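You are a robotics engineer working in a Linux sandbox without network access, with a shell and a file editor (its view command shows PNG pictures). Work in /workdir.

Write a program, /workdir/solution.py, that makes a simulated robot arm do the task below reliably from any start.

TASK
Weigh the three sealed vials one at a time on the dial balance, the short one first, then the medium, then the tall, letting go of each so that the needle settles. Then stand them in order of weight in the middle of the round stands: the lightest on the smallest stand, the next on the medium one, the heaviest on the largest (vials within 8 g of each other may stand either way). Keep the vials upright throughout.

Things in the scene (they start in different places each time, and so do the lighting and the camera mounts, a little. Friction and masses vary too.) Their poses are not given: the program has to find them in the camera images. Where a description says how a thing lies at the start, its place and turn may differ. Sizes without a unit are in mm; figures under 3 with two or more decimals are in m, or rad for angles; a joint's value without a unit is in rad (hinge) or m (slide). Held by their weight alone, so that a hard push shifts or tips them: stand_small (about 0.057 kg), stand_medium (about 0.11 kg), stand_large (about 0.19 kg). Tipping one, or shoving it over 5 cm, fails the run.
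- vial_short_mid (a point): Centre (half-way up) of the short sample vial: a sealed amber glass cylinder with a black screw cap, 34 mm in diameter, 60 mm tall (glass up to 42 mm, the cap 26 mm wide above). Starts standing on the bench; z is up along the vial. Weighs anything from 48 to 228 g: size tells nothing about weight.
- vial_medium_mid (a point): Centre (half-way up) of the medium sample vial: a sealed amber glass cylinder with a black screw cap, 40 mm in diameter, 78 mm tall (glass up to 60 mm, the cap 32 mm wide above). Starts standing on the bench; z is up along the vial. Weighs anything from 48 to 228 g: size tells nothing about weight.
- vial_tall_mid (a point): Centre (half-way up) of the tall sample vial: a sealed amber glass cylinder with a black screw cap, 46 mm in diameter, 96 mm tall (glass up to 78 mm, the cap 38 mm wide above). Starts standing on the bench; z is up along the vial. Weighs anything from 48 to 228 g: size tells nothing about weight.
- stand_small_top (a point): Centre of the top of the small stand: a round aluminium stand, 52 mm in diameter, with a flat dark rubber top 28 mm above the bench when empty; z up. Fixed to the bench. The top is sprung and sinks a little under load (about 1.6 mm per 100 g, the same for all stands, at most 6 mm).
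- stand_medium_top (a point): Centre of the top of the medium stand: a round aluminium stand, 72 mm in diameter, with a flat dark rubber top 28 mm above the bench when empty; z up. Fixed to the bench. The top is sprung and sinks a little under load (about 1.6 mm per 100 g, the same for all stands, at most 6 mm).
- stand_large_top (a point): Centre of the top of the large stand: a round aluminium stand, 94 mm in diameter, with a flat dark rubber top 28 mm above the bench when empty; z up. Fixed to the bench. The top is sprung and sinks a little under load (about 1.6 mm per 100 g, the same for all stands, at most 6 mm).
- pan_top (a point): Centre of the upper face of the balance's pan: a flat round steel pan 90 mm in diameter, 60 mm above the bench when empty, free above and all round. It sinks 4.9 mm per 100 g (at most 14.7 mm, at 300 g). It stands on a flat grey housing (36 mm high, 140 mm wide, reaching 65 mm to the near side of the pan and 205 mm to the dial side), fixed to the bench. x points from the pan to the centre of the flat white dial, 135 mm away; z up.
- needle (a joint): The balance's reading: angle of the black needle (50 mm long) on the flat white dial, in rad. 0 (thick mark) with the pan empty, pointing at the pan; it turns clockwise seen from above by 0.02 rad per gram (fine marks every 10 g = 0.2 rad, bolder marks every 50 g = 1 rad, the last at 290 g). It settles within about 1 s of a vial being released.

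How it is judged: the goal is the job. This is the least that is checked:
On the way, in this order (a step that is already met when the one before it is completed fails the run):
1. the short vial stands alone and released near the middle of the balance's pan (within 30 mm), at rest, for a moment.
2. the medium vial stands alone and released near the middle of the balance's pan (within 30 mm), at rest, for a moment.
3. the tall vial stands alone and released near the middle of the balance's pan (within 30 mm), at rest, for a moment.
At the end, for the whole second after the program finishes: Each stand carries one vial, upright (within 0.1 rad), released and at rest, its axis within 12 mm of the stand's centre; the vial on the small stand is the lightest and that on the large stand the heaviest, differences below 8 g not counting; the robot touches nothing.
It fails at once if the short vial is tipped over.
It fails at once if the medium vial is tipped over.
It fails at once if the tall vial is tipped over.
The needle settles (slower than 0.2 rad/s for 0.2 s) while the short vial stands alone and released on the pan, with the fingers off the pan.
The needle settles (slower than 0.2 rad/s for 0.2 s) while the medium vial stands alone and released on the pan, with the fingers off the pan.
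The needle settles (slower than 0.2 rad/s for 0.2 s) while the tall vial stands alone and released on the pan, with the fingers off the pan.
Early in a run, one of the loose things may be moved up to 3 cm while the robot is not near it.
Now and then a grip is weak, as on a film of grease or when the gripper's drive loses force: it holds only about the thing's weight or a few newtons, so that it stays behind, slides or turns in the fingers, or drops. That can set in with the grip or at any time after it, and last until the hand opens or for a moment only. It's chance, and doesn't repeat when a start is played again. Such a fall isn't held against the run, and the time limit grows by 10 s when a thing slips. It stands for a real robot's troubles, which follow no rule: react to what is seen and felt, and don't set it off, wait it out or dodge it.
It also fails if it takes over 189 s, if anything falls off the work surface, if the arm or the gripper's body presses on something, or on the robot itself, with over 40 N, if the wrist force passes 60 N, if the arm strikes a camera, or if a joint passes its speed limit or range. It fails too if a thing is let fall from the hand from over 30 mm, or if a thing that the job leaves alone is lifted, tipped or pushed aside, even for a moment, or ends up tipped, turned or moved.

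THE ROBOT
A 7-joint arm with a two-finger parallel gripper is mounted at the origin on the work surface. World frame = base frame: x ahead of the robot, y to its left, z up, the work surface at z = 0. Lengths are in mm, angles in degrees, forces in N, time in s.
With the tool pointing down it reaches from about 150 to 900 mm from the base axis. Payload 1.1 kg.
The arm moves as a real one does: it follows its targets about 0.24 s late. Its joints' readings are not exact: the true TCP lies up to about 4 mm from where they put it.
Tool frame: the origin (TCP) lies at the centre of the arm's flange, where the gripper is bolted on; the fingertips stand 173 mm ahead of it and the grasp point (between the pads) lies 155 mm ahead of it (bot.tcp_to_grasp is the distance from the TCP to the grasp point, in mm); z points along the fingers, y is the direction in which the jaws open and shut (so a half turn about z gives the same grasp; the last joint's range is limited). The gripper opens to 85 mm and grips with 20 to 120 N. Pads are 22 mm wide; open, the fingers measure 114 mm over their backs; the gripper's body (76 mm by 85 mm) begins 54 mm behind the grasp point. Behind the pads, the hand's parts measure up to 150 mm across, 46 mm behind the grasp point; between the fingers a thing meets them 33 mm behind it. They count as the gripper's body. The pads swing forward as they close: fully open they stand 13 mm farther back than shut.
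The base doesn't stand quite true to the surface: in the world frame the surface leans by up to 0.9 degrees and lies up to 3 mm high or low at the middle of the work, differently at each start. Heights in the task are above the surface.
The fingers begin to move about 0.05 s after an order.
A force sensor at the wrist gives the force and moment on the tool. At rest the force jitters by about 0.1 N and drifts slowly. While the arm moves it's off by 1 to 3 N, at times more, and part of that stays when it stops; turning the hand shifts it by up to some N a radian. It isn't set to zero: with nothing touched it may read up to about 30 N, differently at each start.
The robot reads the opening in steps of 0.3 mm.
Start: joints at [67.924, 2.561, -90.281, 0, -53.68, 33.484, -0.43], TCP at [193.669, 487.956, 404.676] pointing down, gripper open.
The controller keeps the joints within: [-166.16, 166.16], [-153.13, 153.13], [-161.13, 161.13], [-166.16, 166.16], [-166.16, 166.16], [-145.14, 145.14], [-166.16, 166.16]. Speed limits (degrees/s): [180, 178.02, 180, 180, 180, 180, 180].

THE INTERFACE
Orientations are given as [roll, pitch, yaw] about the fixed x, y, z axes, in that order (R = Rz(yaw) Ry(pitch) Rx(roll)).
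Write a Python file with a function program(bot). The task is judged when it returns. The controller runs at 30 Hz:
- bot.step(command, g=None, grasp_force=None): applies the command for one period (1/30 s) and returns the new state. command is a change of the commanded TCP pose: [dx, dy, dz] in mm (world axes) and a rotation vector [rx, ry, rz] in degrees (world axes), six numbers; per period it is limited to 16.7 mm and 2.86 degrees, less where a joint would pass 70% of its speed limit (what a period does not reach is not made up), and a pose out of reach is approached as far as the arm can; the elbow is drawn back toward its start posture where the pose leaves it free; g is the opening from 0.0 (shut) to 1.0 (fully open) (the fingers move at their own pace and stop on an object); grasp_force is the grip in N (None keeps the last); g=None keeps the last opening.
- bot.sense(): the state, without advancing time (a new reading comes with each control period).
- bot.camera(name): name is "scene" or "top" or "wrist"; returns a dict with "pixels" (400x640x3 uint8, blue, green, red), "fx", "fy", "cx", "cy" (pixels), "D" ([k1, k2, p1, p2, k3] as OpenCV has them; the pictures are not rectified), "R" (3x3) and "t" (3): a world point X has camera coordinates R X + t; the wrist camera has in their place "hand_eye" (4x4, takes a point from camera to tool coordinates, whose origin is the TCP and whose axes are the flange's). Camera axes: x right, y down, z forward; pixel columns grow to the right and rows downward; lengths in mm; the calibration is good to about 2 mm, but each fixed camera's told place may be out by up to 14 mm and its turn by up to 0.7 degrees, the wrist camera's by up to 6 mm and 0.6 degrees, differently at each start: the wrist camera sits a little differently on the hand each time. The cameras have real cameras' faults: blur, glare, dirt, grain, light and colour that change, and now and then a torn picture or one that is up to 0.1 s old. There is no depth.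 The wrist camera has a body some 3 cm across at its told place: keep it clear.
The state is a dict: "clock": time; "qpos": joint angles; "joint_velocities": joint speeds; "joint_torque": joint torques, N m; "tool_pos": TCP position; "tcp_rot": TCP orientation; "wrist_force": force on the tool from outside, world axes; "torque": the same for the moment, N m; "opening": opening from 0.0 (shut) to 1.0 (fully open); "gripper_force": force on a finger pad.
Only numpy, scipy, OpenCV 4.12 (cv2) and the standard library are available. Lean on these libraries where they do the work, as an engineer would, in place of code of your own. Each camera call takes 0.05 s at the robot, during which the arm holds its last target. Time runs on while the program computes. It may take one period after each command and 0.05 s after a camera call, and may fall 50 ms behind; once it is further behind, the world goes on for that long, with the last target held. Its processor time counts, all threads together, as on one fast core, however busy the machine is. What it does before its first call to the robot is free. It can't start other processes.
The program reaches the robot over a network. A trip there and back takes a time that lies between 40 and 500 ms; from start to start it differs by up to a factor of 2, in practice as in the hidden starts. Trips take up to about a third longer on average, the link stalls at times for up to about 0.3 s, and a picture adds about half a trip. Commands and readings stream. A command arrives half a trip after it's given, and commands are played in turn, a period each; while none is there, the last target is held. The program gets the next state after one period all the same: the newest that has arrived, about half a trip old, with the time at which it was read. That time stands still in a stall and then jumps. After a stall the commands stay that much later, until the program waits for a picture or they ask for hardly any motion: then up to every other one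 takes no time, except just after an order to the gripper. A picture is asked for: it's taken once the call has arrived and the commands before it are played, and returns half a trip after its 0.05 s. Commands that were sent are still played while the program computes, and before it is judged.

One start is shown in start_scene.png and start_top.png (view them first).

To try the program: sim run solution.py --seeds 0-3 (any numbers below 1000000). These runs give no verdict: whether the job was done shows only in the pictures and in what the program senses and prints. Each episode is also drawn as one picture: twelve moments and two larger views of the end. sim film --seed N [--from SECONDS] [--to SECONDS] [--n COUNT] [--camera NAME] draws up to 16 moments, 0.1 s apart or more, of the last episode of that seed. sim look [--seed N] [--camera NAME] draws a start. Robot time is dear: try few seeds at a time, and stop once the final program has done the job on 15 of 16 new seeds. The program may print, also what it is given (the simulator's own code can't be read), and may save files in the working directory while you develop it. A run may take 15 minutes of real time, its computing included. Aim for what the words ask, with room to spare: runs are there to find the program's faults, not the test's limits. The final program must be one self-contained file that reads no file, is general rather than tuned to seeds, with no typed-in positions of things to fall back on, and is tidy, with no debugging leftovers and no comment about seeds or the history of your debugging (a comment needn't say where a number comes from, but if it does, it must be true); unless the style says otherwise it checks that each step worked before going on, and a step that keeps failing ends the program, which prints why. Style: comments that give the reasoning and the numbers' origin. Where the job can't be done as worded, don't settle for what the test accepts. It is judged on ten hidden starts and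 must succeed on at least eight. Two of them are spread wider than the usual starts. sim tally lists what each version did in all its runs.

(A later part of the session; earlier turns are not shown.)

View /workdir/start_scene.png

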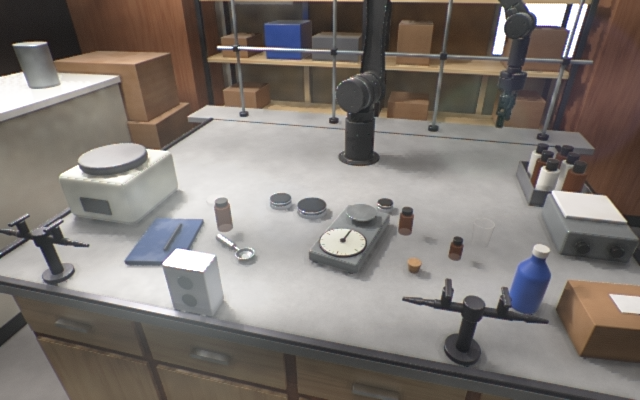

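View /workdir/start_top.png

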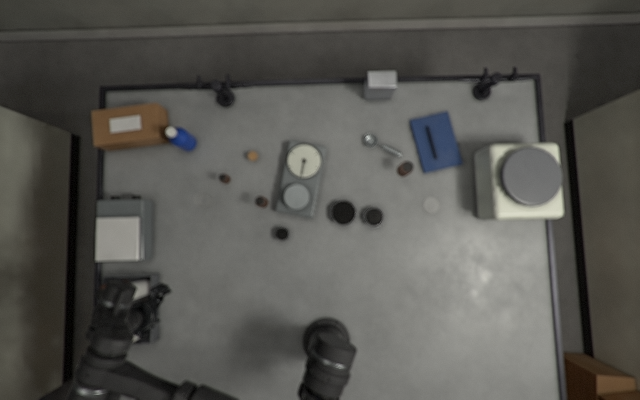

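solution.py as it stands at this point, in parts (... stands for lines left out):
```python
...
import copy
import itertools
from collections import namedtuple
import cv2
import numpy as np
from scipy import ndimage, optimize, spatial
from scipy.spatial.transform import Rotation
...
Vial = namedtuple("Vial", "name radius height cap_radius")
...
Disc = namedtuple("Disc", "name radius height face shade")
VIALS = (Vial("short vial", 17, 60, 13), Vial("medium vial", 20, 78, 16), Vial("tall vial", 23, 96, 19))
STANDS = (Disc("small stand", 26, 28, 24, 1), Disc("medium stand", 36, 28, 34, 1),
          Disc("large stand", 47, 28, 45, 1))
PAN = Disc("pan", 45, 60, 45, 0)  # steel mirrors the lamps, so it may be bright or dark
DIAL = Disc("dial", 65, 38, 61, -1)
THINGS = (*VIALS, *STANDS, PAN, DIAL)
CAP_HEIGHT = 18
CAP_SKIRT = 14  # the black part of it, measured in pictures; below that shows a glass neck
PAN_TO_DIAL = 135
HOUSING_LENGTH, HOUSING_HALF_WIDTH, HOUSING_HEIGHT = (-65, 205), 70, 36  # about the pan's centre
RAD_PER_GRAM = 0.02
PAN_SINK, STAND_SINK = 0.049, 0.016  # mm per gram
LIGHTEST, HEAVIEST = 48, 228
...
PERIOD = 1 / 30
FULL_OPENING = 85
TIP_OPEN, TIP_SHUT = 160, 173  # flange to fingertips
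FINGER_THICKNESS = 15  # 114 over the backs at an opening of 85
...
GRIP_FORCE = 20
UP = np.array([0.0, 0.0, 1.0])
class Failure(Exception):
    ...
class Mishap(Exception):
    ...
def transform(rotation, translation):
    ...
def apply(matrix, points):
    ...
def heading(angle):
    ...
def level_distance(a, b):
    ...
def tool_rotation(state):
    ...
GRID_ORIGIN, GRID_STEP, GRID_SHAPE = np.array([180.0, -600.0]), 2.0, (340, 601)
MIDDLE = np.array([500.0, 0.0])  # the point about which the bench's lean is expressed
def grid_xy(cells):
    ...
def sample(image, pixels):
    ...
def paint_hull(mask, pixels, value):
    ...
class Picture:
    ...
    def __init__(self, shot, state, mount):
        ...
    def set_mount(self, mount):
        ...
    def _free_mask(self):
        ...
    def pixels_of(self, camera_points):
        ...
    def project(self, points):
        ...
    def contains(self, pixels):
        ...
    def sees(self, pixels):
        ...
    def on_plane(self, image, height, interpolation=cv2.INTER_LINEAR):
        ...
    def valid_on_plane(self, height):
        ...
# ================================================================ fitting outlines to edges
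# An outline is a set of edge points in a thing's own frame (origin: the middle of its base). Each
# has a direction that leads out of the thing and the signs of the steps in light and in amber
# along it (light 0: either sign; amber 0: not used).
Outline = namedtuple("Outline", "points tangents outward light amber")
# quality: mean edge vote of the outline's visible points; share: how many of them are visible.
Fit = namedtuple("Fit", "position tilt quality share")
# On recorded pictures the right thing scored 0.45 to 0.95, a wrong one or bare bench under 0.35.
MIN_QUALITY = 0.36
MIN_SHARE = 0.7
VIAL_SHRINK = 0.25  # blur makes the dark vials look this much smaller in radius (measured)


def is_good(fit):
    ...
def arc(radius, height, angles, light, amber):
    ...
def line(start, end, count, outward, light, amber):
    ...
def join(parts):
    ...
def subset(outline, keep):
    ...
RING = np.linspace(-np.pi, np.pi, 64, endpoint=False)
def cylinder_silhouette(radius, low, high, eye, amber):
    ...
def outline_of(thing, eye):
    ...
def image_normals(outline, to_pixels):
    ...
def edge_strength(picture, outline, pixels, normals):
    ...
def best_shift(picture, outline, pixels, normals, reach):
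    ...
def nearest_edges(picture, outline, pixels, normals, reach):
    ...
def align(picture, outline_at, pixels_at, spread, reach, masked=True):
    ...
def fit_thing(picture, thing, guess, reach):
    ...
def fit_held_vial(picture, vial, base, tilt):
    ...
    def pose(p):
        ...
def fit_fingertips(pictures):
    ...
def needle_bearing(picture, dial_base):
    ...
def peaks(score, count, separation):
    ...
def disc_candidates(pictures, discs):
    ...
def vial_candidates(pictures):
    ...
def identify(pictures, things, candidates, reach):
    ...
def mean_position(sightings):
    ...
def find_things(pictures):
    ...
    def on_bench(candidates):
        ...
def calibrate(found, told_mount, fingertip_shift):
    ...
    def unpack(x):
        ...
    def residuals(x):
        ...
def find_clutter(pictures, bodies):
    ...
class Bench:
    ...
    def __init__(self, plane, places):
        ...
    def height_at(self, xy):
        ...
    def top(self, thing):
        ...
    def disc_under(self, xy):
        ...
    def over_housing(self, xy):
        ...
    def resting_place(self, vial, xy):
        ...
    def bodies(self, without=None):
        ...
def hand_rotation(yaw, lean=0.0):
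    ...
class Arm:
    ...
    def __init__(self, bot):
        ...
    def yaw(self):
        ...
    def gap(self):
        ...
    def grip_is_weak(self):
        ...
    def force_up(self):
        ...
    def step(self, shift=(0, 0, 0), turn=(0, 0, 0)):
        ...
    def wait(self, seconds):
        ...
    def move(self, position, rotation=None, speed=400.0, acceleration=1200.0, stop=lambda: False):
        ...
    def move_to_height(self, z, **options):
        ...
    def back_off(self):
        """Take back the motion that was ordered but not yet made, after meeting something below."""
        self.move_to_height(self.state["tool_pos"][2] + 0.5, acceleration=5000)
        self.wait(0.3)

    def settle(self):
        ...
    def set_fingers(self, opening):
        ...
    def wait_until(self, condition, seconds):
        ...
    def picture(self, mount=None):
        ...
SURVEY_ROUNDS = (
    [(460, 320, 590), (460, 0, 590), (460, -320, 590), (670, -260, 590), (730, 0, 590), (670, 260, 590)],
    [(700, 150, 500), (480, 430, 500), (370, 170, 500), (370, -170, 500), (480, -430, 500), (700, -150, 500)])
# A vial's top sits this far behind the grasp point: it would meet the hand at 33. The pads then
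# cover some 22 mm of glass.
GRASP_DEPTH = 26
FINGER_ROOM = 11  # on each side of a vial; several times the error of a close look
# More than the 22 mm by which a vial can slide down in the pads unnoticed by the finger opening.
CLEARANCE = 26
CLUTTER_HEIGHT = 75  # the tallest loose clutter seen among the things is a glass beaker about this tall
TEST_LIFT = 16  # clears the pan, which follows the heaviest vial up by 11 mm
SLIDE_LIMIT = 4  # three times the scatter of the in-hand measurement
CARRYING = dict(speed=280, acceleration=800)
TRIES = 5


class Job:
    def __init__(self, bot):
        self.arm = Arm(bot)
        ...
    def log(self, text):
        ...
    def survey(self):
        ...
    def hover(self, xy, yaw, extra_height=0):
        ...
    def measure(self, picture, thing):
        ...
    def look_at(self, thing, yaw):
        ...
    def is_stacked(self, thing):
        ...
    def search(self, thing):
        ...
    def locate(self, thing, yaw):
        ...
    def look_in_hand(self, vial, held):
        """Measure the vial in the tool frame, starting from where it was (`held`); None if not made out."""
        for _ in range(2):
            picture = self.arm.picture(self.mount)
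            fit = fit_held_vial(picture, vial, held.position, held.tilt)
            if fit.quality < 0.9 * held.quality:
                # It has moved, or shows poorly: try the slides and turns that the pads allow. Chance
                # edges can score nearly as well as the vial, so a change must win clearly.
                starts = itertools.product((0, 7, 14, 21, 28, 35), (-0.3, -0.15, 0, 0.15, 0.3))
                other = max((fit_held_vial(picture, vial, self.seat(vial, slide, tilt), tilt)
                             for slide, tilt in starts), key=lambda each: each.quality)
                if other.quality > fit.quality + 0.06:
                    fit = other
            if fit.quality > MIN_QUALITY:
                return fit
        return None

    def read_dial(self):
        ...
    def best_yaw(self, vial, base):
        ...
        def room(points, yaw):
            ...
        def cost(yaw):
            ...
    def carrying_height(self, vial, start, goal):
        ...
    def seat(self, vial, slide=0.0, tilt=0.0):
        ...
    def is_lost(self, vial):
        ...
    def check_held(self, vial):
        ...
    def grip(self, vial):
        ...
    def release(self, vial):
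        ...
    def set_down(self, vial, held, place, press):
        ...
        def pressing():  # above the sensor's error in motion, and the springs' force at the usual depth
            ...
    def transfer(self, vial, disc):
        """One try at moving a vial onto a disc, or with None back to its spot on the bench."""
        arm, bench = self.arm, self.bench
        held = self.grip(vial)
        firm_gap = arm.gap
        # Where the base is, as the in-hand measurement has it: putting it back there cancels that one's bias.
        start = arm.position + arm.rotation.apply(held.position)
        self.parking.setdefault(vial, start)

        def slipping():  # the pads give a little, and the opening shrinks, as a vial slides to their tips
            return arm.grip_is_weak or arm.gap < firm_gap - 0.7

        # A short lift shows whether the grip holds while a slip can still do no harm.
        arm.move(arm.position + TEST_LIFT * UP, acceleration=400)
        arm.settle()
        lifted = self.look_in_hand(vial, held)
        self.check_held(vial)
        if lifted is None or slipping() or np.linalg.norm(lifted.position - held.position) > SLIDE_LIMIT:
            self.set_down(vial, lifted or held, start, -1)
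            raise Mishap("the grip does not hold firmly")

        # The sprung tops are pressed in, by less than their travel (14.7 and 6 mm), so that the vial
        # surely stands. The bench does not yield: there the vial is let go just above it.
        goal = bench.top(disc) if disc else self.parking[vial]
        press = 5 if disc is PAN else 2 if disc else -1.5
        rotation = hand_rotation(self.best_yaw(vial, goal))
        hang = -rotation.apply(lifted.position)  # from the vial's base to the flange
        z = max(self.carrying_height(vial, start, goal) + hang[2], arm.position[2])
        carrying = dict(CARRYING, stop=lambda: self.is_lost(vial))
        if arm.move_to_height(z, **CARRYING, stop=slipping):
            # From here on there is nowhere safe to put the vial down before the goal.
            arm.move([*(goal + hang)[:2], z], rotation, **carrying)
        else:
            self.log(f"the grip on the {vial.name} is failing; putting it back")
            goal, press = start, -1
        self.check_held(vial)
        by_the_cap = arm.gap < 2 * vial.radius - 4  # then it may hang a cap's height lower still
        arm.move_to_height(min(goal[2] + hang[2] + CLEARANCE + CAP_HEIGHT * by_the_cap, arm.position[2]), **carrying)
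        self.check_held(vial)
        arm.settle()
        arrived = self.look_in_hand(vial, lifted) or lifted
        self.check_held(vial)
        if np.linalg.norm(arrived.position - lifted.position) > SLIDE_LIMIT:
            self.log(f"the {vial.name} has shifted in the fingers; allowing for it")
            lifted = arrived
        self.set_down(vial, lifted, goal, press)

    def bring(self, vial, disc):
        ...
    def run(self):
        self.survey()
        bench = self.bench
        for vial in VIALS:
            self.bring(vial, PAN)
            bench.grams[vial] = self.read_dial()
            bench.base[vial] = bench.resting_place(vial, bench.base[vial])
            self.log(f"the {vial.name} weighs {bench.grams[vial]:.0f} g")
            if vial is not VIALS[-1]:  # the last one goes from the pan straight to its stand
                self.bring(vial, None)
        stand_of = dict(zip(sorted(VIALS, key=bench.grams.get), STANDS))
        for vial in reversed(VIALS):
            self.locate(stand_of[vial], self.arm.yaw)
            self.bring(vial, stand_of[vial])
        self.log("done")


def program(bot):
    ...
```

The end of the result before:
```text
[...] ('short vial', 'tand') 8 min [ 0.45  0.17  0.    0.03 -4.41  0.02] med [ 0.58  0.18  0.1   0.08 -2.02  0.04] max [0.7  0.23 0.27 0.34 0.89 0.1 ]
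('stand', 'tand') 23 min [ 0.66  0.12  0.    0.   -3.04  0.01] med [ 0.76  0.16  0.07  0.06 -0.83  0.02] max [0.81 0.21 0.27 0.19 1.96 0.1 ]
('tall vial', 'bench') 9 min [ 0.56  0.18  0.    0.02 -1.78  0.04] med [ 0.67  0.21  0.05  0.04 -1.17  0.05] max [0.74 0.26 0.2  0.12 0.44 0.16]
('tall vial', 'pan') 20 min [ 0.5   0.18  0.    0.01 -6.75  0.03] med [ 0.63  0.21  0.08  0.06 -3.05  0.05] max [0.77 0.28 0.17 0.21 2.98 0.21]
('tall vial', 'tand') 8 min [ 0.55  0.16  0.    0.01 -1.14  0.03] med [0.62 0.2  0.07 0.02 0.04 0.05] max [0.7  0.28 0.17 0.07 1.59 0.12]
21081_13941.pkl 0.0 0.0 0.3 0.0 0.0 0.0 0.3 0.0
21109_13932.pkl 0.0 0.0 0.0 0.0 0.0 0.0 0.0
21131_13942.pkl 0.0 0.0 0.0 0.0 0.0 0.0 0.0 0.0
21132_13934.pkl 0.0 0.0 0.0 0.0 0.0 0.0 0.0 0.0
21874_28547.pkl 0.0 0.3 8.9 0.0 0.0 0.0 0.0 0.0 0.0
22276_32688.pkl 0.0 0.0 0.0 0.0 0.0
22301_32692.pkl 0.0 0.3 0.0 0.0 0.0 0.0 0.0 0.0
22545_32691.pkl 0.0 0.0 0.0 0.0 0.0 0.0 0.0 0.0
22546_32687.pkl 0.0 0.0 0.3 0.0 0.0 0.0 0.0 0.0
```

```bash
cd /workdir; python3 - <<'E'
s=open('solution.py').read()
def rep(a,b):
    global s
    assert s.count(a)==1,a
    s=s.replace(a,b)
rep("# On recorded pictures the right thing scored 0.45 to 0.95, a wrong one or bare bench under 0.35.","# In recorded close views the right thing scored 0.45 or more, a wrong size or place under 0.3.")
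rep('''        # The sprung tops are pressed in, by less than their travel (14.7 and 6 mm), so that the vial
        # surely stands. The bench does not yield: there the vial is let go just above it.''','''        # The sprung tops are pressed in by a third of their travel (14.7 and 6 mm), which takes up the
        # error in height. The bench does not yield: there the vial is let go just above it.''')
rep('''        for _ in range(2):
            picture = self.arm.picture(self.mount)
            fit = fit_held_vial''','''        for _ in range(2):  # a change is only believed on a second picture, as one may be torn
            picture = self.arm.picture(self.mount)
            fit = fit_held_vial''')
rep('''            if fit.quality > MIN_QUALITY:
                return fit
        return None
''','''            if fit.quality > MIN_QUALITY and not has_shifted(fit, held):
                break
        return fit if fit.quality > MIN_QUALITY else None
''')
rep("np.linalg.norm(lifted.position - held.position) > SLIDE_LIMIT","has_shifted(lifted, held)")
rep("np.linalg.norm(arrived.position - lifted.position) > SLIDE_LIMIT","has_shifted(arrived, lifted)")
rep('''SLIDE_LIMIT = 4  # three times the scatter of the in-hand measurement
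''','')
rep('''TRIES = 5

''','''TRIES = 5


def has_shifted(now, before):
    """Whether a held vial has moved in the hand; repeated measurements differ by 1 to 3 mm."""
    return np.linalg.norm(now.position - before.position) > 4

''')
rep('''            self.locate(stand_of[vial], self.arm.yaw)
            self.bring(vial, stand_of[vial])''','''            stand = stand_of[vial]
            self.locate(stand, self.best_yaw(vial, bench.top(stand)))  # now: a held vial would hide it
            self.bring(vial, stand)''')
rep("CARRYING = dict(speed=280, acceleration=800)","""# Should a vial fall, this is too slow to topple it: that takes about 330 mm/s even for the tall one
# (lifting its centre 5.2 mm over the rim of its base).
CARRYING = dict(speed=280, acceleration=800)""")
rep("""# Should a vial fall, this is too slow to topple it: that takes about 330 mm/s even for the tall one
# (lifting its centre 5.2 mm over the rim of its base).""","""# Should a vial fall on level bench, this speed alone cannot topple it: its centre must rise 4.5 mm or
# more to pass over the rim of its base, which takes the energy of 300 mm/s.""")
rep("CLUTTER_HEIGHT = 75  # the tallest loose clutter seen among the things is a glass beaker about this tall","CLUTTER_HEIGHT = 75  # always cleared: a clear beaker, some 70 mm tall in pictures, stands among the things")
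open('solution.py','w').write(s)
E
sed -n '/^# =* the job/,$p' solution.py; python3 -m pyflakes solution.py; awk 'length>120' solution.py
```

```text
# ================================================================ the job
# Two rows of hand positions from which the pictures overlap and cover the work area; and a second
# round, between them and lower, for when something was missed.
SURVEY_ROUNDS = (
    [(460, 320, 590), (460, 0, 590), (460, -320, 590), (670, -260, 590), (730, 0, 590), (670, 260, 590)],
    [(700, 150, 500), (480, 430, 500), (370, 170, 500), (370, -170, 500), (480, -430, 500), (700, -150, 500)])
# A vial's top sits this far behind the grasp point: it would meet the hand at 33. The pads then
# cover some 22 mm of glass.
GRASP_DEPTH = 26
FINGER_ROOM = 11  # on each side of a vial; several times the error of a close look
# More than the 22 mm by which a vial can slide down in the pads unnoticed by the finger opening.
CLEARANCE = 26
CLUTTER_HEIGHT = 75  # always cleared: a clear beaker, some 70 mm tall in pictures, stands among the things
TEST_LIFT = 16  # clears the pan, which follows the heaviest vial up by 11 mm
# Should a vial fall on level bench, this speed alone cannot topple it: its centre must rise 4.5 mm or
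# more to pass over the rim of its base, which takes the energy of 300 mm/s.
CARRYING = dict(speed=280, acceleration=800)
TRIES = 5


def has_shifted(now, before):
    """Whether a held vial has moved in the hand; repeated measurements differ by 1 to 3 mm."""
    return np.linalg.norm(now.position - before.position) > 4


class Job:
    def __init__(self, bot):
        self.arm = Arm(bot)
        self.to_grasp = bot.tcp_to_grasp
        self.mount = self.bench = None
        self.parking = {}  # vial: the spot of bench it came from, which is known to be free
        self.just_seen = None  # the thing last measured, if nothing has been touched since

    def log(self, text):
        print(f"{self.arm.state['clock']:5.1f} s  {text}")

    # ------------------------------------------------------------ looking
    def survey(self):
        """Find all things and calibrate the camera's mount and the bench plane on them."""
        pictures = []
        for positions in SURVEY_ROUNDS:
            for position in positions:
                self.arm.move(position, hand_rotation(0))
                self.arm.settle()
                pictures.append(self.arm.picture())
            told_mount = pictures[-1].mount
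            fingertip_shift = fit_fingertips(pictures[-len(positions):])
            for picture in pictures:
                picture.set_mount(transform(Rotation.identity(), fingertip_shift) @ told_mount)
            found = find_things(pictures)
            missing = [thing.name for thing in THINGS if thing not in found]
            if not missing:
                break
            self.log(f"not found yet: {', '.join(missing)}")
        else:
            raise Failure(f"cannot find: {', '.join(missing)}")
        self.mount, plane, places = calibrate(found, told_mount, fingertip_shift)
        self.bench = Bench(plane, places)
        for picture in pictures:
            picture.set_mount(self.mount)
        self.bench.clutter = find_clutter(pictures, self.bench.bodies())
        self.log("found " + ", ".join(f"{thing.name} ({x:.0f}, {y:.0f})" for thing, (x, y) in places.items()))

    def hover(self, xy, yaw, extra_height=0):
        """Take the empty hand over xy, with the fingertips above every vial. The camera then sees xy."""
        arm = self.arm
        z = max(self.bench.top(vial)[2] for vial in VIALS) + CLEARANCE + TIP_SHUT + extra_height
        if arm.position[2] < z - 1:
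            arm.move_to_height(z)
        arm.opening = FULL_OPENING
        arm.move([*xy[:2], z], hand_rotation(yaw))
        arm.settle()

    def measure(self, picture, thing):
        """Update a thing's place from a picture; returns whether it was there."""
        bench = self.bench
        fit = fit_thing(picture, thing, bench.base[thing], 8)
        if fit.quality < 0.52 and fit.share > 0:  # not clearly in its place: it may have been moved 3 cm
            fit = max(fit, fit_thing(picture, thing, bench.base[thing], 36), key=lambda each: each.quality)
        if not is_good(fit):
            return False
        # Apparent size gives the range poorly, so slide along the line of sight to the known height.
        z = bench.resting_place(thing, fit.position)[2] if thing in VIALS else bench.height_at(fit.position)
        sight = fit.position + 0.7 * thing.height * UP - picture.camera[:3, 3]  # most edges lie near the top
        bench.base[thing] = fit.position + sight * (z - fit.position[2]) / sight[2]
        return True

    def look_at(self, thing, yaw):
        """Measure a thing from close by, and its neighbours too: one of them may have been moved 3 cm."""
        # If the thing is not made out, glare or dirt may be to blame: try from elsewhere.
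        for offset in ((0, 0, 0), (0, 0, 0), (30, 35, 0), (-30, -35, 0)):
            self.hover(self.bench.base[thing] + offset, yaw)
            picture = self.arm.picture(self.mount)
            if self.measure(picture, thing):
                break
        else:
            return False
        for other in (*VIALS, *STANDS):
            distance = level_distance(self.bench.base[other], self.bench.base[thing])
            if other != thing and distance < 140 and not self.is_stacked(other):
                self.measure(picture, other)
        self.just_seen = thing
        return True

    def is_stacked(self, thing):
        """Whether the thing stands on another or carries one."""
        return any(other != thing and level_distance(self.bench.base[other], self.bench.base[thing]) < 20
                   for other in THINGS)

    def search(self, thing):
        """Look from higher up for a thing that is not where it was thought to be."""
        bench, pictures = self.bench, []
        for offset in ((60, 70, 0), (20, -70, 0)):
            self.hover(bench.base[thing] + offset, 0, extra_height=170)
            pictures.append(self.arm.picture(self.mount))
        if thing in VIALS:
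            peers, places = VIALS, [bench.resting_place(thing, xy) for xy in vial_candidates(pictures)]
        else:
            peers, places = STANDS, [np.append(xy, bench.height_at(xy)) for xy in disc_candidates(pictures, [thing])]
        places = [place for place in places
                  if all(level_distance(place, bench.base[peer]) > 25 for peer in peers if peer != thing)]
        found = identify(pictures, [thing], places, 25)
        if found:
            bench.base[thing] = mean_position(found[thing])
        return bool(found)

    def locate(self, thing, yaw):
        if not (self.look_at(thing, yaw) or self.search(thing) and self.look_at(thing, yaw)):
            raise Failure(f"the {thing.name} is not seen standing near {np.round(self.bench.base[thing][:2])}")

    def look_in_hand(self, vial, held):
        """Measure the vial in the tool frame, starting from where it was (`held`); None if not made out."""
        for _ in range(2):  # a change is only believed on a second picture, as one may be torn
            picture = self.arm.picture(self.mount)
            fit = fit_held_vial(picture, vial, held.position, held.tilt)
            if fit.quality < 0.9 * held.quality:
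                # It has moved, or shows poorly: try the slides and turns that the pads allow. Chance
                # edges can score nearly as well as the vial, so a change must win clearly.
                starts = itertools.product((0, 7, 14, 21, 28, 35), (-0.3, -0.15, 0, 0.15, 0.3))
                other = max((fit_held_vial(picture, vial, self.seat(vial, slide, tilt), tilt)
                             for slide, tilt in starts), key=lambda each: each.quality)
                if other.quality > fit.quality + 0.06:
                    fit = other
            if fit.quality > MIN_QUALITY and not has_shifted(fit, held):
                break
        return fit if fit.quality > MIN_QUALITY else None

    def read_dial(self):
        """The balance's reading in grams, once two pictures agree that the needle stands still."""
        bench, yaw = self.bench, self.arm.yaw
        # Drawn back along the hand's x axis, so that the dial shows above the fingers.
        for back, aside in ((30, 0), (30, 60), (60, -60)):
            self.hover(bench.base[DIAL] - back * heading(np.radians(yaw)) + aside * heading(np.radians(yaw + 90)), yaw)
            previous = np.inf
            for _ in range(4):
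                picture = self.arm.picture(self.mount)
                fit = fit_thing(picture, DIAL, bench.base[DIAL], 8)
                bearing, darkness = needle_bearing(picture, fit.position)
                # Zero points at the pan, and the needle turns clockwise.
                grams = (bench.balance_bearing + np.pi - bearing) % (2 * np.pi) / RAD_PER_GRAM
                if is_good(fit) and darkness > 0.15 and LIGHTEST - 10 < grams < HEAVIEST + 10:
                    if abs(grams - previous) < 1.0:
                        return (grams + previous) / 2
                    previous = grams
                self.arm.wait(0.15)  # with the call itself, longer than the 0.2 s for which it must be still
        raise Failure("the needle gives no steady reading that a vial could cause")

    # ------------------------------------------------------------ planning
    def best_yaw(self, vial, base):
        """The yaw that gives the hand most room around a vial standing at `base`, for the least turning."""
        grasp = base + (vial.height - GRASP_DEPTH) * UP
        known, clutter = (points[level_distance(points, grasp) < 140] - grasp
                          for points in (np.concatenate(self.bench.bodies(without=vial)), self.bench.clutter))
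        fingers = vial.radius + FINGER_ROOM + FINGER_THICKNESS
        # The hand as boxes about the grasp point, from the task's sizes with a margin below each:
        # (lowest height, x from, x to, half width) of fingers, links, body and camera.
        boxes = ((-26, -14, 14, fingers), (5, -20, 20, fingers + 13), (30, -40, 40, 75), (95, 55, 100, 25))

        def room(points, yaw):
            along, across = points @ heading(np.radians(yaw)), np.abs(points @ heading(np.radians(yaw + 90)))
            gaps = [np.where(points[:, 2] > low, np.max([start - along, along - end, across - half], axis=0), 99)
                    for low, start, end, half in boxes]
            return np.min(gaps, axis=0)

        def cost(yaw):
            # One unit of cost: 30 degrees of turning, 27 mm of room to a known thing, or a few clutter cells.
            crowding = np.sum(np.exp(-np.maximum(room(clutter, yaw), 0) / 8)) / 4
            return (np.exp((27 - room(known, yaw).min(initial=99)) / 7) + min(crowding, 25)
                    + abs(yaw - self.arm.yaw) / 30)

        # A half turn gives the same grasp, and this range keeps the last joint far from its limits.
        return min([np.clip(self.arm.yaw, -89, 89), *np.linspace(-89, 89, 25)], key=cost)

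    def carrying_height(self, vial, start, goal):
        """The lowest height for the vial's base that clears all that lies near the straight way."""
        way = np.linspace(start, goal, 30)
        points = np.concatenate(self.bench.bodies(without=vial))
        near = level_distance(points[:, None], way).min(axis=1) < 80  # the hand is 150 across
        return max(points[near, 2].max(initial=0), self.bench.height_at(goal) + CLUTTER_HEIGHT) + CLEARANCE

    # ------------------------------------------------------------ handling
    def seat(self, vial, slide=0.0, tilt=0.0):
        """The base of a gripped vial in the tool frame, after sliding and turning about the grasp point."""
        return self.to_grasp * UP + Rotation.from_euler("y", tilt).apply((vial.height - GRASP_DEPTH + slide) * UP)

    def is_lost(self, vial):
        return self.arm.gap < 2 * vial.cap_radius - 4  # the fingers have closed past even the cap

    def check_held(self, vial):
        if self.is_lost(vial):
            # It has fallen about where the hand is now; look there first.
            self.bench.base[vial] = self.bench.resting_place(vial, self.arm.state["tool_pos"])
            raise Mishap("it slipped out of the fingers")

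    def grip(self, vial):
        """Close the fingers on a vial where it stands. Returns its pose in the hand."""
        arm, bench = self.arm, self.bench
        if self.just_seen != vial:
            self.locate(vial, self.best_yaw(vial, bench.base[vial]))
        self.just_seen = None
        base = bench.base[vial]
        rotation = hand_rotation(self.best_yaw(vial, base))
        arm.opening = 2 * (vial.radius + FINGER_ROOM)
        arm.move([*base[:2], arm.position[2]], rotation)
        arm.move(base - rotation.apply(self.seat(vial)), speed=220, acceleration=900)
        arm.settle()
        for _ in range(3):
            arm.set_fingers(2 * vial.radius - 4)
            arm.opening = 0
            arm.wait_until(lambda: arm.gap < 2 * vial.radius + 1 and not arm.grip_is_weak, 0.8)
            # The quality given here is the least that a held vial usually scores.
            held = self.look_in_hand(vial, Fit(self.seat(vial), 0.0, 0.45, 1.0))
            gap, weak = arm.gap, arm.grip_is_weak
            fits = held is not None and abs(gap + 1 - 2 * vial.radius) < 2.5  # the opening reads 1 mm low
            if fits and not weak:
                return held
            self.release(vial)
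            if not fits:
                raise Mishap(f"the fingers did not close on it as they should (opening {gap:.1f} mm)")
            self.log(f"the grip on the {vial.name} feels weak; gripping again")
        raise Mishap("the grip stays weak")

    def release(self, vial):
        arm, opening = self.arm, 2 * (vial.radius + FINGER_ROOM)
        arm.opening = arm.gap
        arm.set_fingers(opening)
        if not arm.wait_until(lambda: arm.gap > opening - 6, 2.0):
            raise Failure("the fingers do not open")

    def set_down(self, vial, held, place, press):
        """Lower the vial until its base is `press` below `place`, or meets something firm, and let go."""
        arm = self.arm
        # A vial that has turned in the pads is stood upright by leaning the hand; a small tilt rights itself.
        rotation = hand_rotation(arm.yaw, -held.tilt if abs(held.tilt) > 0.1 else 0.0)
        touch = place - rotation.apply(held.position)
        self.bench.base[vial] = self.bench.resting_place(vial, place)
        readings = []
        for _ in range(3):
            arm.step()
            readings.append(arm.force_up)

        def pressing():  # above the sensor's error in motion, and the springs' force at the usual depth
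            return arm.force_up - np.mean(readings) > 5

        # A stop takes some 0.4 s to act, so go slowly wherever the vial may touch: on the last
        # stretch (heights are good to 2 or 3 mm), and once it may have slid down ahead of the hand.
        arm.move(touch + (max(-press, 0) + 3.5) * UP, rotation, speed=45, acceleration=300,
                 stop=lambda: pressing() or arm.grip_is_weak)
        if pressing():
            arm.back_off()
        if not arm.move(touch - press * UP, rotation, speed=8, stop=pressing) or arm.wait_until(pressing, 0.3):
            arm.back_off()
        self.release(vial)

    def transfer(self, vial, disc):
        """One try at moving a vial onto a disc, or with None back to its spot on the bench."""
        arm, bench = self.arm, self.bench
        held = self.grip(vial)
        firm_gap = arm.gap
        # Where the base is, as the in-hand measurement has it: putting it back there cancels that one's bias.
        start = arm.position + arm.rotation.apply(held.position)
        self.parking.setdefault(vial, start)

        def slipping():  # the pads give a little, and the opening shrinks, as a vial slides to their tips
            return arm.grip_is_weak or arm.gap < firm_gap - 0.7

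        # A short lift shows whether the grip holds while a slip can still do no harm.
        arm.move(arm.position + TEST_LIFT * UP, acceleration=400)
        arm.settle()
        lifted = self.look_in_hand(vial, held)
        self.check_held(vial)
        if lifted is None or slipping() or has_shifted(lifted, held):
            self.set_down(vial, lifted or held, start, -1)
            raise Mishap("the grip does not hold firmly")

        # The sprung tops are pressed in by a third of their travel (14.7 and 6 mm), which takes up the
        # error in height. The bench does not yield: there the vial is let go just above it.
        goal = bench.top(disc) if disc else self.parking[vial]
        press = 5 if disc is PAN else 2 if disc else -1.5
        rotation = hand_rotation(self.best_yaw(vial, goal))
        hang = -rotation.apply(lifted.position)  # from the vial's base to the flange
        z = max(self.carrying_height(vial, start, goal) + hang[2], arm.position[2])
        carrying = dict(CARRYING, stop=lambda: self.is_lost(vial))
        if arm.move_to_height(z, **CARRYING, stop=slipping):
            # From here on there is nowhere safe to put the vial down before the goal.
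            arm.move([*(goal + hang)[:2], z], rotation, **carrying)
        else:
            self.log(f"the grip on the {vial.name} is failing; putting it back")
            goal, press = start, -1
        self.check_held(vial)
        by_the_cap = arm.gap < 2 * vial.radius - 4  # then it may hang a cap's height lower still
        arm.move_to_height(min(goal[2] + hang[2] + CLEARANCE + CAP_HEIGHT * by_the_cap, arm.position[2]), **carrying)
        self.check_held(vial)
        arm.settle()
        arrived = self.look_in_hand(vial, lifted) or lifted
        self.check_held(vial)
        if has_shifted(arrived, lifted):
            self.log(f"the {vial.name} has shifted in the fingers; allowing for it")
            lifted = arrived
        self.set_down(vial, lifted, goal, press)

    def bring(self, vial, disc):
        """Move a vial onto a disc (None: onto the bench), and try again until it is seen standing there."""
        bench = self.bench
        for _ in range(TRIES):
            try:
                self.transfer(vial, disc)
            except Mishap as mishap:
                self.log(f"{vial.name}: {mishap}")
            self.locate(vial, self.arm.yaw)
            base = bench.base[vial]
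            if disc is None:
                if not bench.disc_under(base) and not bench.over_housing(base):
                    return
            else:
                offset = level_distance(base, bench.base[disc])
                if offset < (15 if disc is PAN else 6):  # half of what the task allows
                    self.log(f"the {vial.name} stands on the {disc.name}, {offset:.1f} mm from its middle")
                    return
        raise Failure(f"the {vial.name} is not on the {disc.name if disc else 'bench'} after {TRIES} tries")

    def run(self):
        self.survey()
        bench = self.bench
        for vial in VIALS:
            self.bring(vial, PAN)
            bench.grams[vial] = self.read_dial()
            bench.base[vial] = bench.resting_place(vial, bench.base[vial])
            self.log(f"the {vial.name} weighs {bench.grams[vial]:.0f} g")
            if vial is not VIALS[-1]:  # the last one goes from the pan straight to its stand
                self.bring(vial, None)
        stand_of = dict(zip(sorted(VIALS, key=bench.grams.get), STANDS))
        for vial in reversed(VIALS):
            stand = stand_of[vial]
            self.locate(stand, self.best_yaw(vial, bench.top(stand)))  # now: a held vial would hide it
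            self.bring(vial, stand)
        self.log("done")


def program(bot):
    try:
        Job(bot).run()
    except Failure as failure:
        print(f"Stopped: {failure}")
```

```bash
cd /workdir; python3 - <<'E'
s=open('solution.py').read()
def rep(a,b):
    global s
    assert s.count(a)==1,a
    s=s.replace(a,b)
rep('''TEST_LIFT = 16''','''# The quick part of a descent ends with the vial this high. Should it have fallen, the shut fingertips
# (18 beyond the grasp point) then stop 4 mm above its cap.
APPROACH_HEIGHT = GRASP_DEPTH + 18 + 4
TEST_LIFT = 16''')
rep('''        return max(points[near, 2].max(initial=0), self.bench.height_at(goal) + CLUTTER_HEIGHT) + CLEARANCE
''','''        highest = max(points[near, 2].max(initial=0), self.bench.height_at(goal) + CLUTTER_HEIGHT)
        return max(highest + CLEARANCE, goal[2] + APPROACH_HEIGHT)
''')
rep('''        by_the_cap = arm.gap < 2 * vial.radius - 4  # then it may hang a cap's height lower still
        arm.move_to_height(min(goal[2] + hang[2] + CLEARANCE + CAP_HEIGHT * by_the_cap, arm.position[2]), **carrying)
''','''        arm.move_to_height(min(goal[2] + APPROACH_HEIGHT + hang[2], arm.position[2]), **carrying)
''')
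rep('''        def slipping():  # the pads give a little, and the opening shrinks, as a vial slides to their tips
            return arm.grip_is_weak or arm.gap < firm_gap - 0.7

''','')
rep("        firm_gap = arm.gap\n","")
rep("or slipping() or","or self.is_slipping() or")
rep("stop=slipping)","stop=self.is_slipping)")
rep('''            if fits and not weak:
''','''            if fits and not weak:
                self.firm_gap = gap
''')
rep('''    def is_lost(self''','''    def is_slipping(self):
        # On a greasy vial the pad force stays up, but the opening shrinks as it slides to the pads' tips.
        # In a sound grip the opening keeps within one step of 0.3 mm.
        return self.arm.grip_is_weak or self.arm.gap < self.firm_gap - 0.7

    def is_lost(self''')
rep('''        self.just_seen = None  # the''','''        self.firm_gap = 0.0  # the opening at which the fingers last got a firm hold
        self.just_seen = None  # the''')
a=s.index("        arm.move(touch + (max(-press"); b=s.index("        self.release(vial)\n\n    def transfer")
s=s[:a]+'''        if not arm.move(touch + (max(-press, 0) + 3.5) * UP, rotation, speed=45, acceleration=300,
                        stop=lambda: pressing() or self.is_slipping()):
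            arm.back_off()
        arm.move(touch - press * UP, rotation, speed=8, stop=lambda: pressing() or self.is_lost(vial))
        if arm.wait_until(pressing, 0.3):
            arm.back_off()
        self.check_held(vial)
'''+s[b:]
rep('"""Take back the motion that was ordered but not yet made, after meeting something below."""','"""End a descent by taking back the part that was ordered but not yet made."""')
open('solution.py','w').write(s)
E
sim run solution.py --seeds 100-103
```

```text
seed 100: ran (142.65 s, 4.01 s of it while the program computed)
  peaks (forces smoothed over 0.04 s; joint_speed as a share of its limit): {'wrist_N': 8.94, 'joint_speed': 0.32}
  printed:
     14.5 s  found short vial (584, 289), medium vial (489, 167), tall vial (452, -244), small stand (315, -314), medium stand (617, -290), large stand (470, 301), dial (726, -88), pan (596, -51)
     31.5 s  the short vial stands on the pan, 1.0 mm from its middle
     33.7 s  the short vial weighs 143 g
     59.3 s  the medium vial stands on the pan, 0.9 mm from its middle
     61.6 s  the medium vial weighs 147 g
     86.7 s  the tall vial stands on the pan, 0.2 mm from its middle
     88.9 s  the tall vial weighs 90 g
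    105.9 s  the tall vial stands on the small stand, 1.5 mm from its middle
    122.4 s  the medium vial stands on the large stand, 0.7 mm from its middle
    141.3 s  the short vial stands on the medium stand, 1.0 mm from its middle
    141.3 s  done
seed 101: ran (139.07 s, 4.37 s of it while the program computed)
  peaks (forces smoothed over 0.04 s; joint_speed as a share of its limit): {'wrist_N': 11.54, 'joint_speed': 0.49}
  printed:
     15.3 s  found short vial (424, 203), medium vial (427, -383), tall vial (400, -277), small stand (435, -207), medium stand (653, 168), large stand (409, 369), dial (657, -33), pan (523, -40)
     31.3 s  the short vial stands on the pan, 3.3 mm from its middle
     33.5 s  the short vial weighs 209 g
     59.5 s  the medium vial stands on the pan, 2.0 mm from its middle
     61.7 s  the medium vial weighs 175 g
     86.2 s  the tall vial stands on the pan, 0.2 mm from its middle
     88.4 s  the tall vial weighs 119 g
    102.4 s  the tall vial stands on the small stand, 0.8 mm from its middle
    111.0 s  the grip on the medium vial feels weak; gripping again
    122.3 s  the medium vial stands on the medium stand, 0.6 mm from its middle
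    137.7 s  the short vial stands on the large stand, 1.7 mm from its middle
    137.7 s  done
seed 102: ran (143.96 s, 3.75 s of it while the program computed)
  peaks (forces smoothed over 0.04 s; joint_speed as a share of its limit): {'wrist_N': 11.59, 'joint_speed': 0.49}
  printed:
     14.1 s  found short vial (365, 188), medium vial (594, -340), tall vial (549, -201), small stand (379, 375), medium stand (650, 293), large stand (480, -432), dial (611, -46), pan (478, -29)
     30.1 s  the short vial stands on the pan, 1.1 mm from its middle
     32.4 s  the short vial weighs 95 g
     59.4 s  the medium vial stands on the pan, 1.2 mm from its middle
     61.6 s  the medium vial weighs 73 g
     86.2 s  the tall vial stands on the pan, 0.9 mm from its middle
     88.5 s  the tall vial weighs 155 g
    105.3 s  the tall vial stands on the large stand, 2.1 mm from its middle
    125.7 s  the medium vial stands on the small stand, 0.3 mm from its middle
    142.6 s  the short vial stands on the medium stand, 1.1 mm from its middle
    142.6 s  done
seed 103: ran (139.32 s, 2.75 s of it while the program computed)
  peaks (forces smoothed over 0.04 s; joint_speed as a share of its limit): {'wrist_N': 8.33, 'joint_speed': 0.39}
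  printed:
     14.0 s  found short vial (457, -392), medium vial (501, -284), tall vial (591, 379), small stand (327, 314), medium stand (380, -216), large stand (529, 89), dial (678, -89), pan (546, -117)
     30.3 s  the short vial stands on the pan, 1.8 mm from its middle
     32.3 s  the short vial weighs 169 g
     37.7 s  short vial: the grip does not hold firmly
     61.9 s  the medium vial stands on the pan, 0.8 mm from its middle
     64.0 s  the medium vial weighs 100 g
     89.4 s  the tall vial stands on the pan, 1.6 mm from its middle
     91.4 s  the tall vial weighs 200 g
    105.3 s  the tall vial stands on the large stand, 0.5 mm from its middle
    122.5 s  the medium vial stands on the small stand, 0.4 mm from its middle
    138.0 s  the short vial stands on the medium stand, 0.9 mm from its middle
    138.0 s  done
seed 100 drawn, picture: /workdir/pics/film_20_100.png
seed 101 drawn, picture: /workdir/pics/film_20_101.png
seed 102 drawn, picture: /workdir/pics/film_20_102.png
seed 103 drawn, picture: /workdir/pics/film_20_103.png
4 run
```

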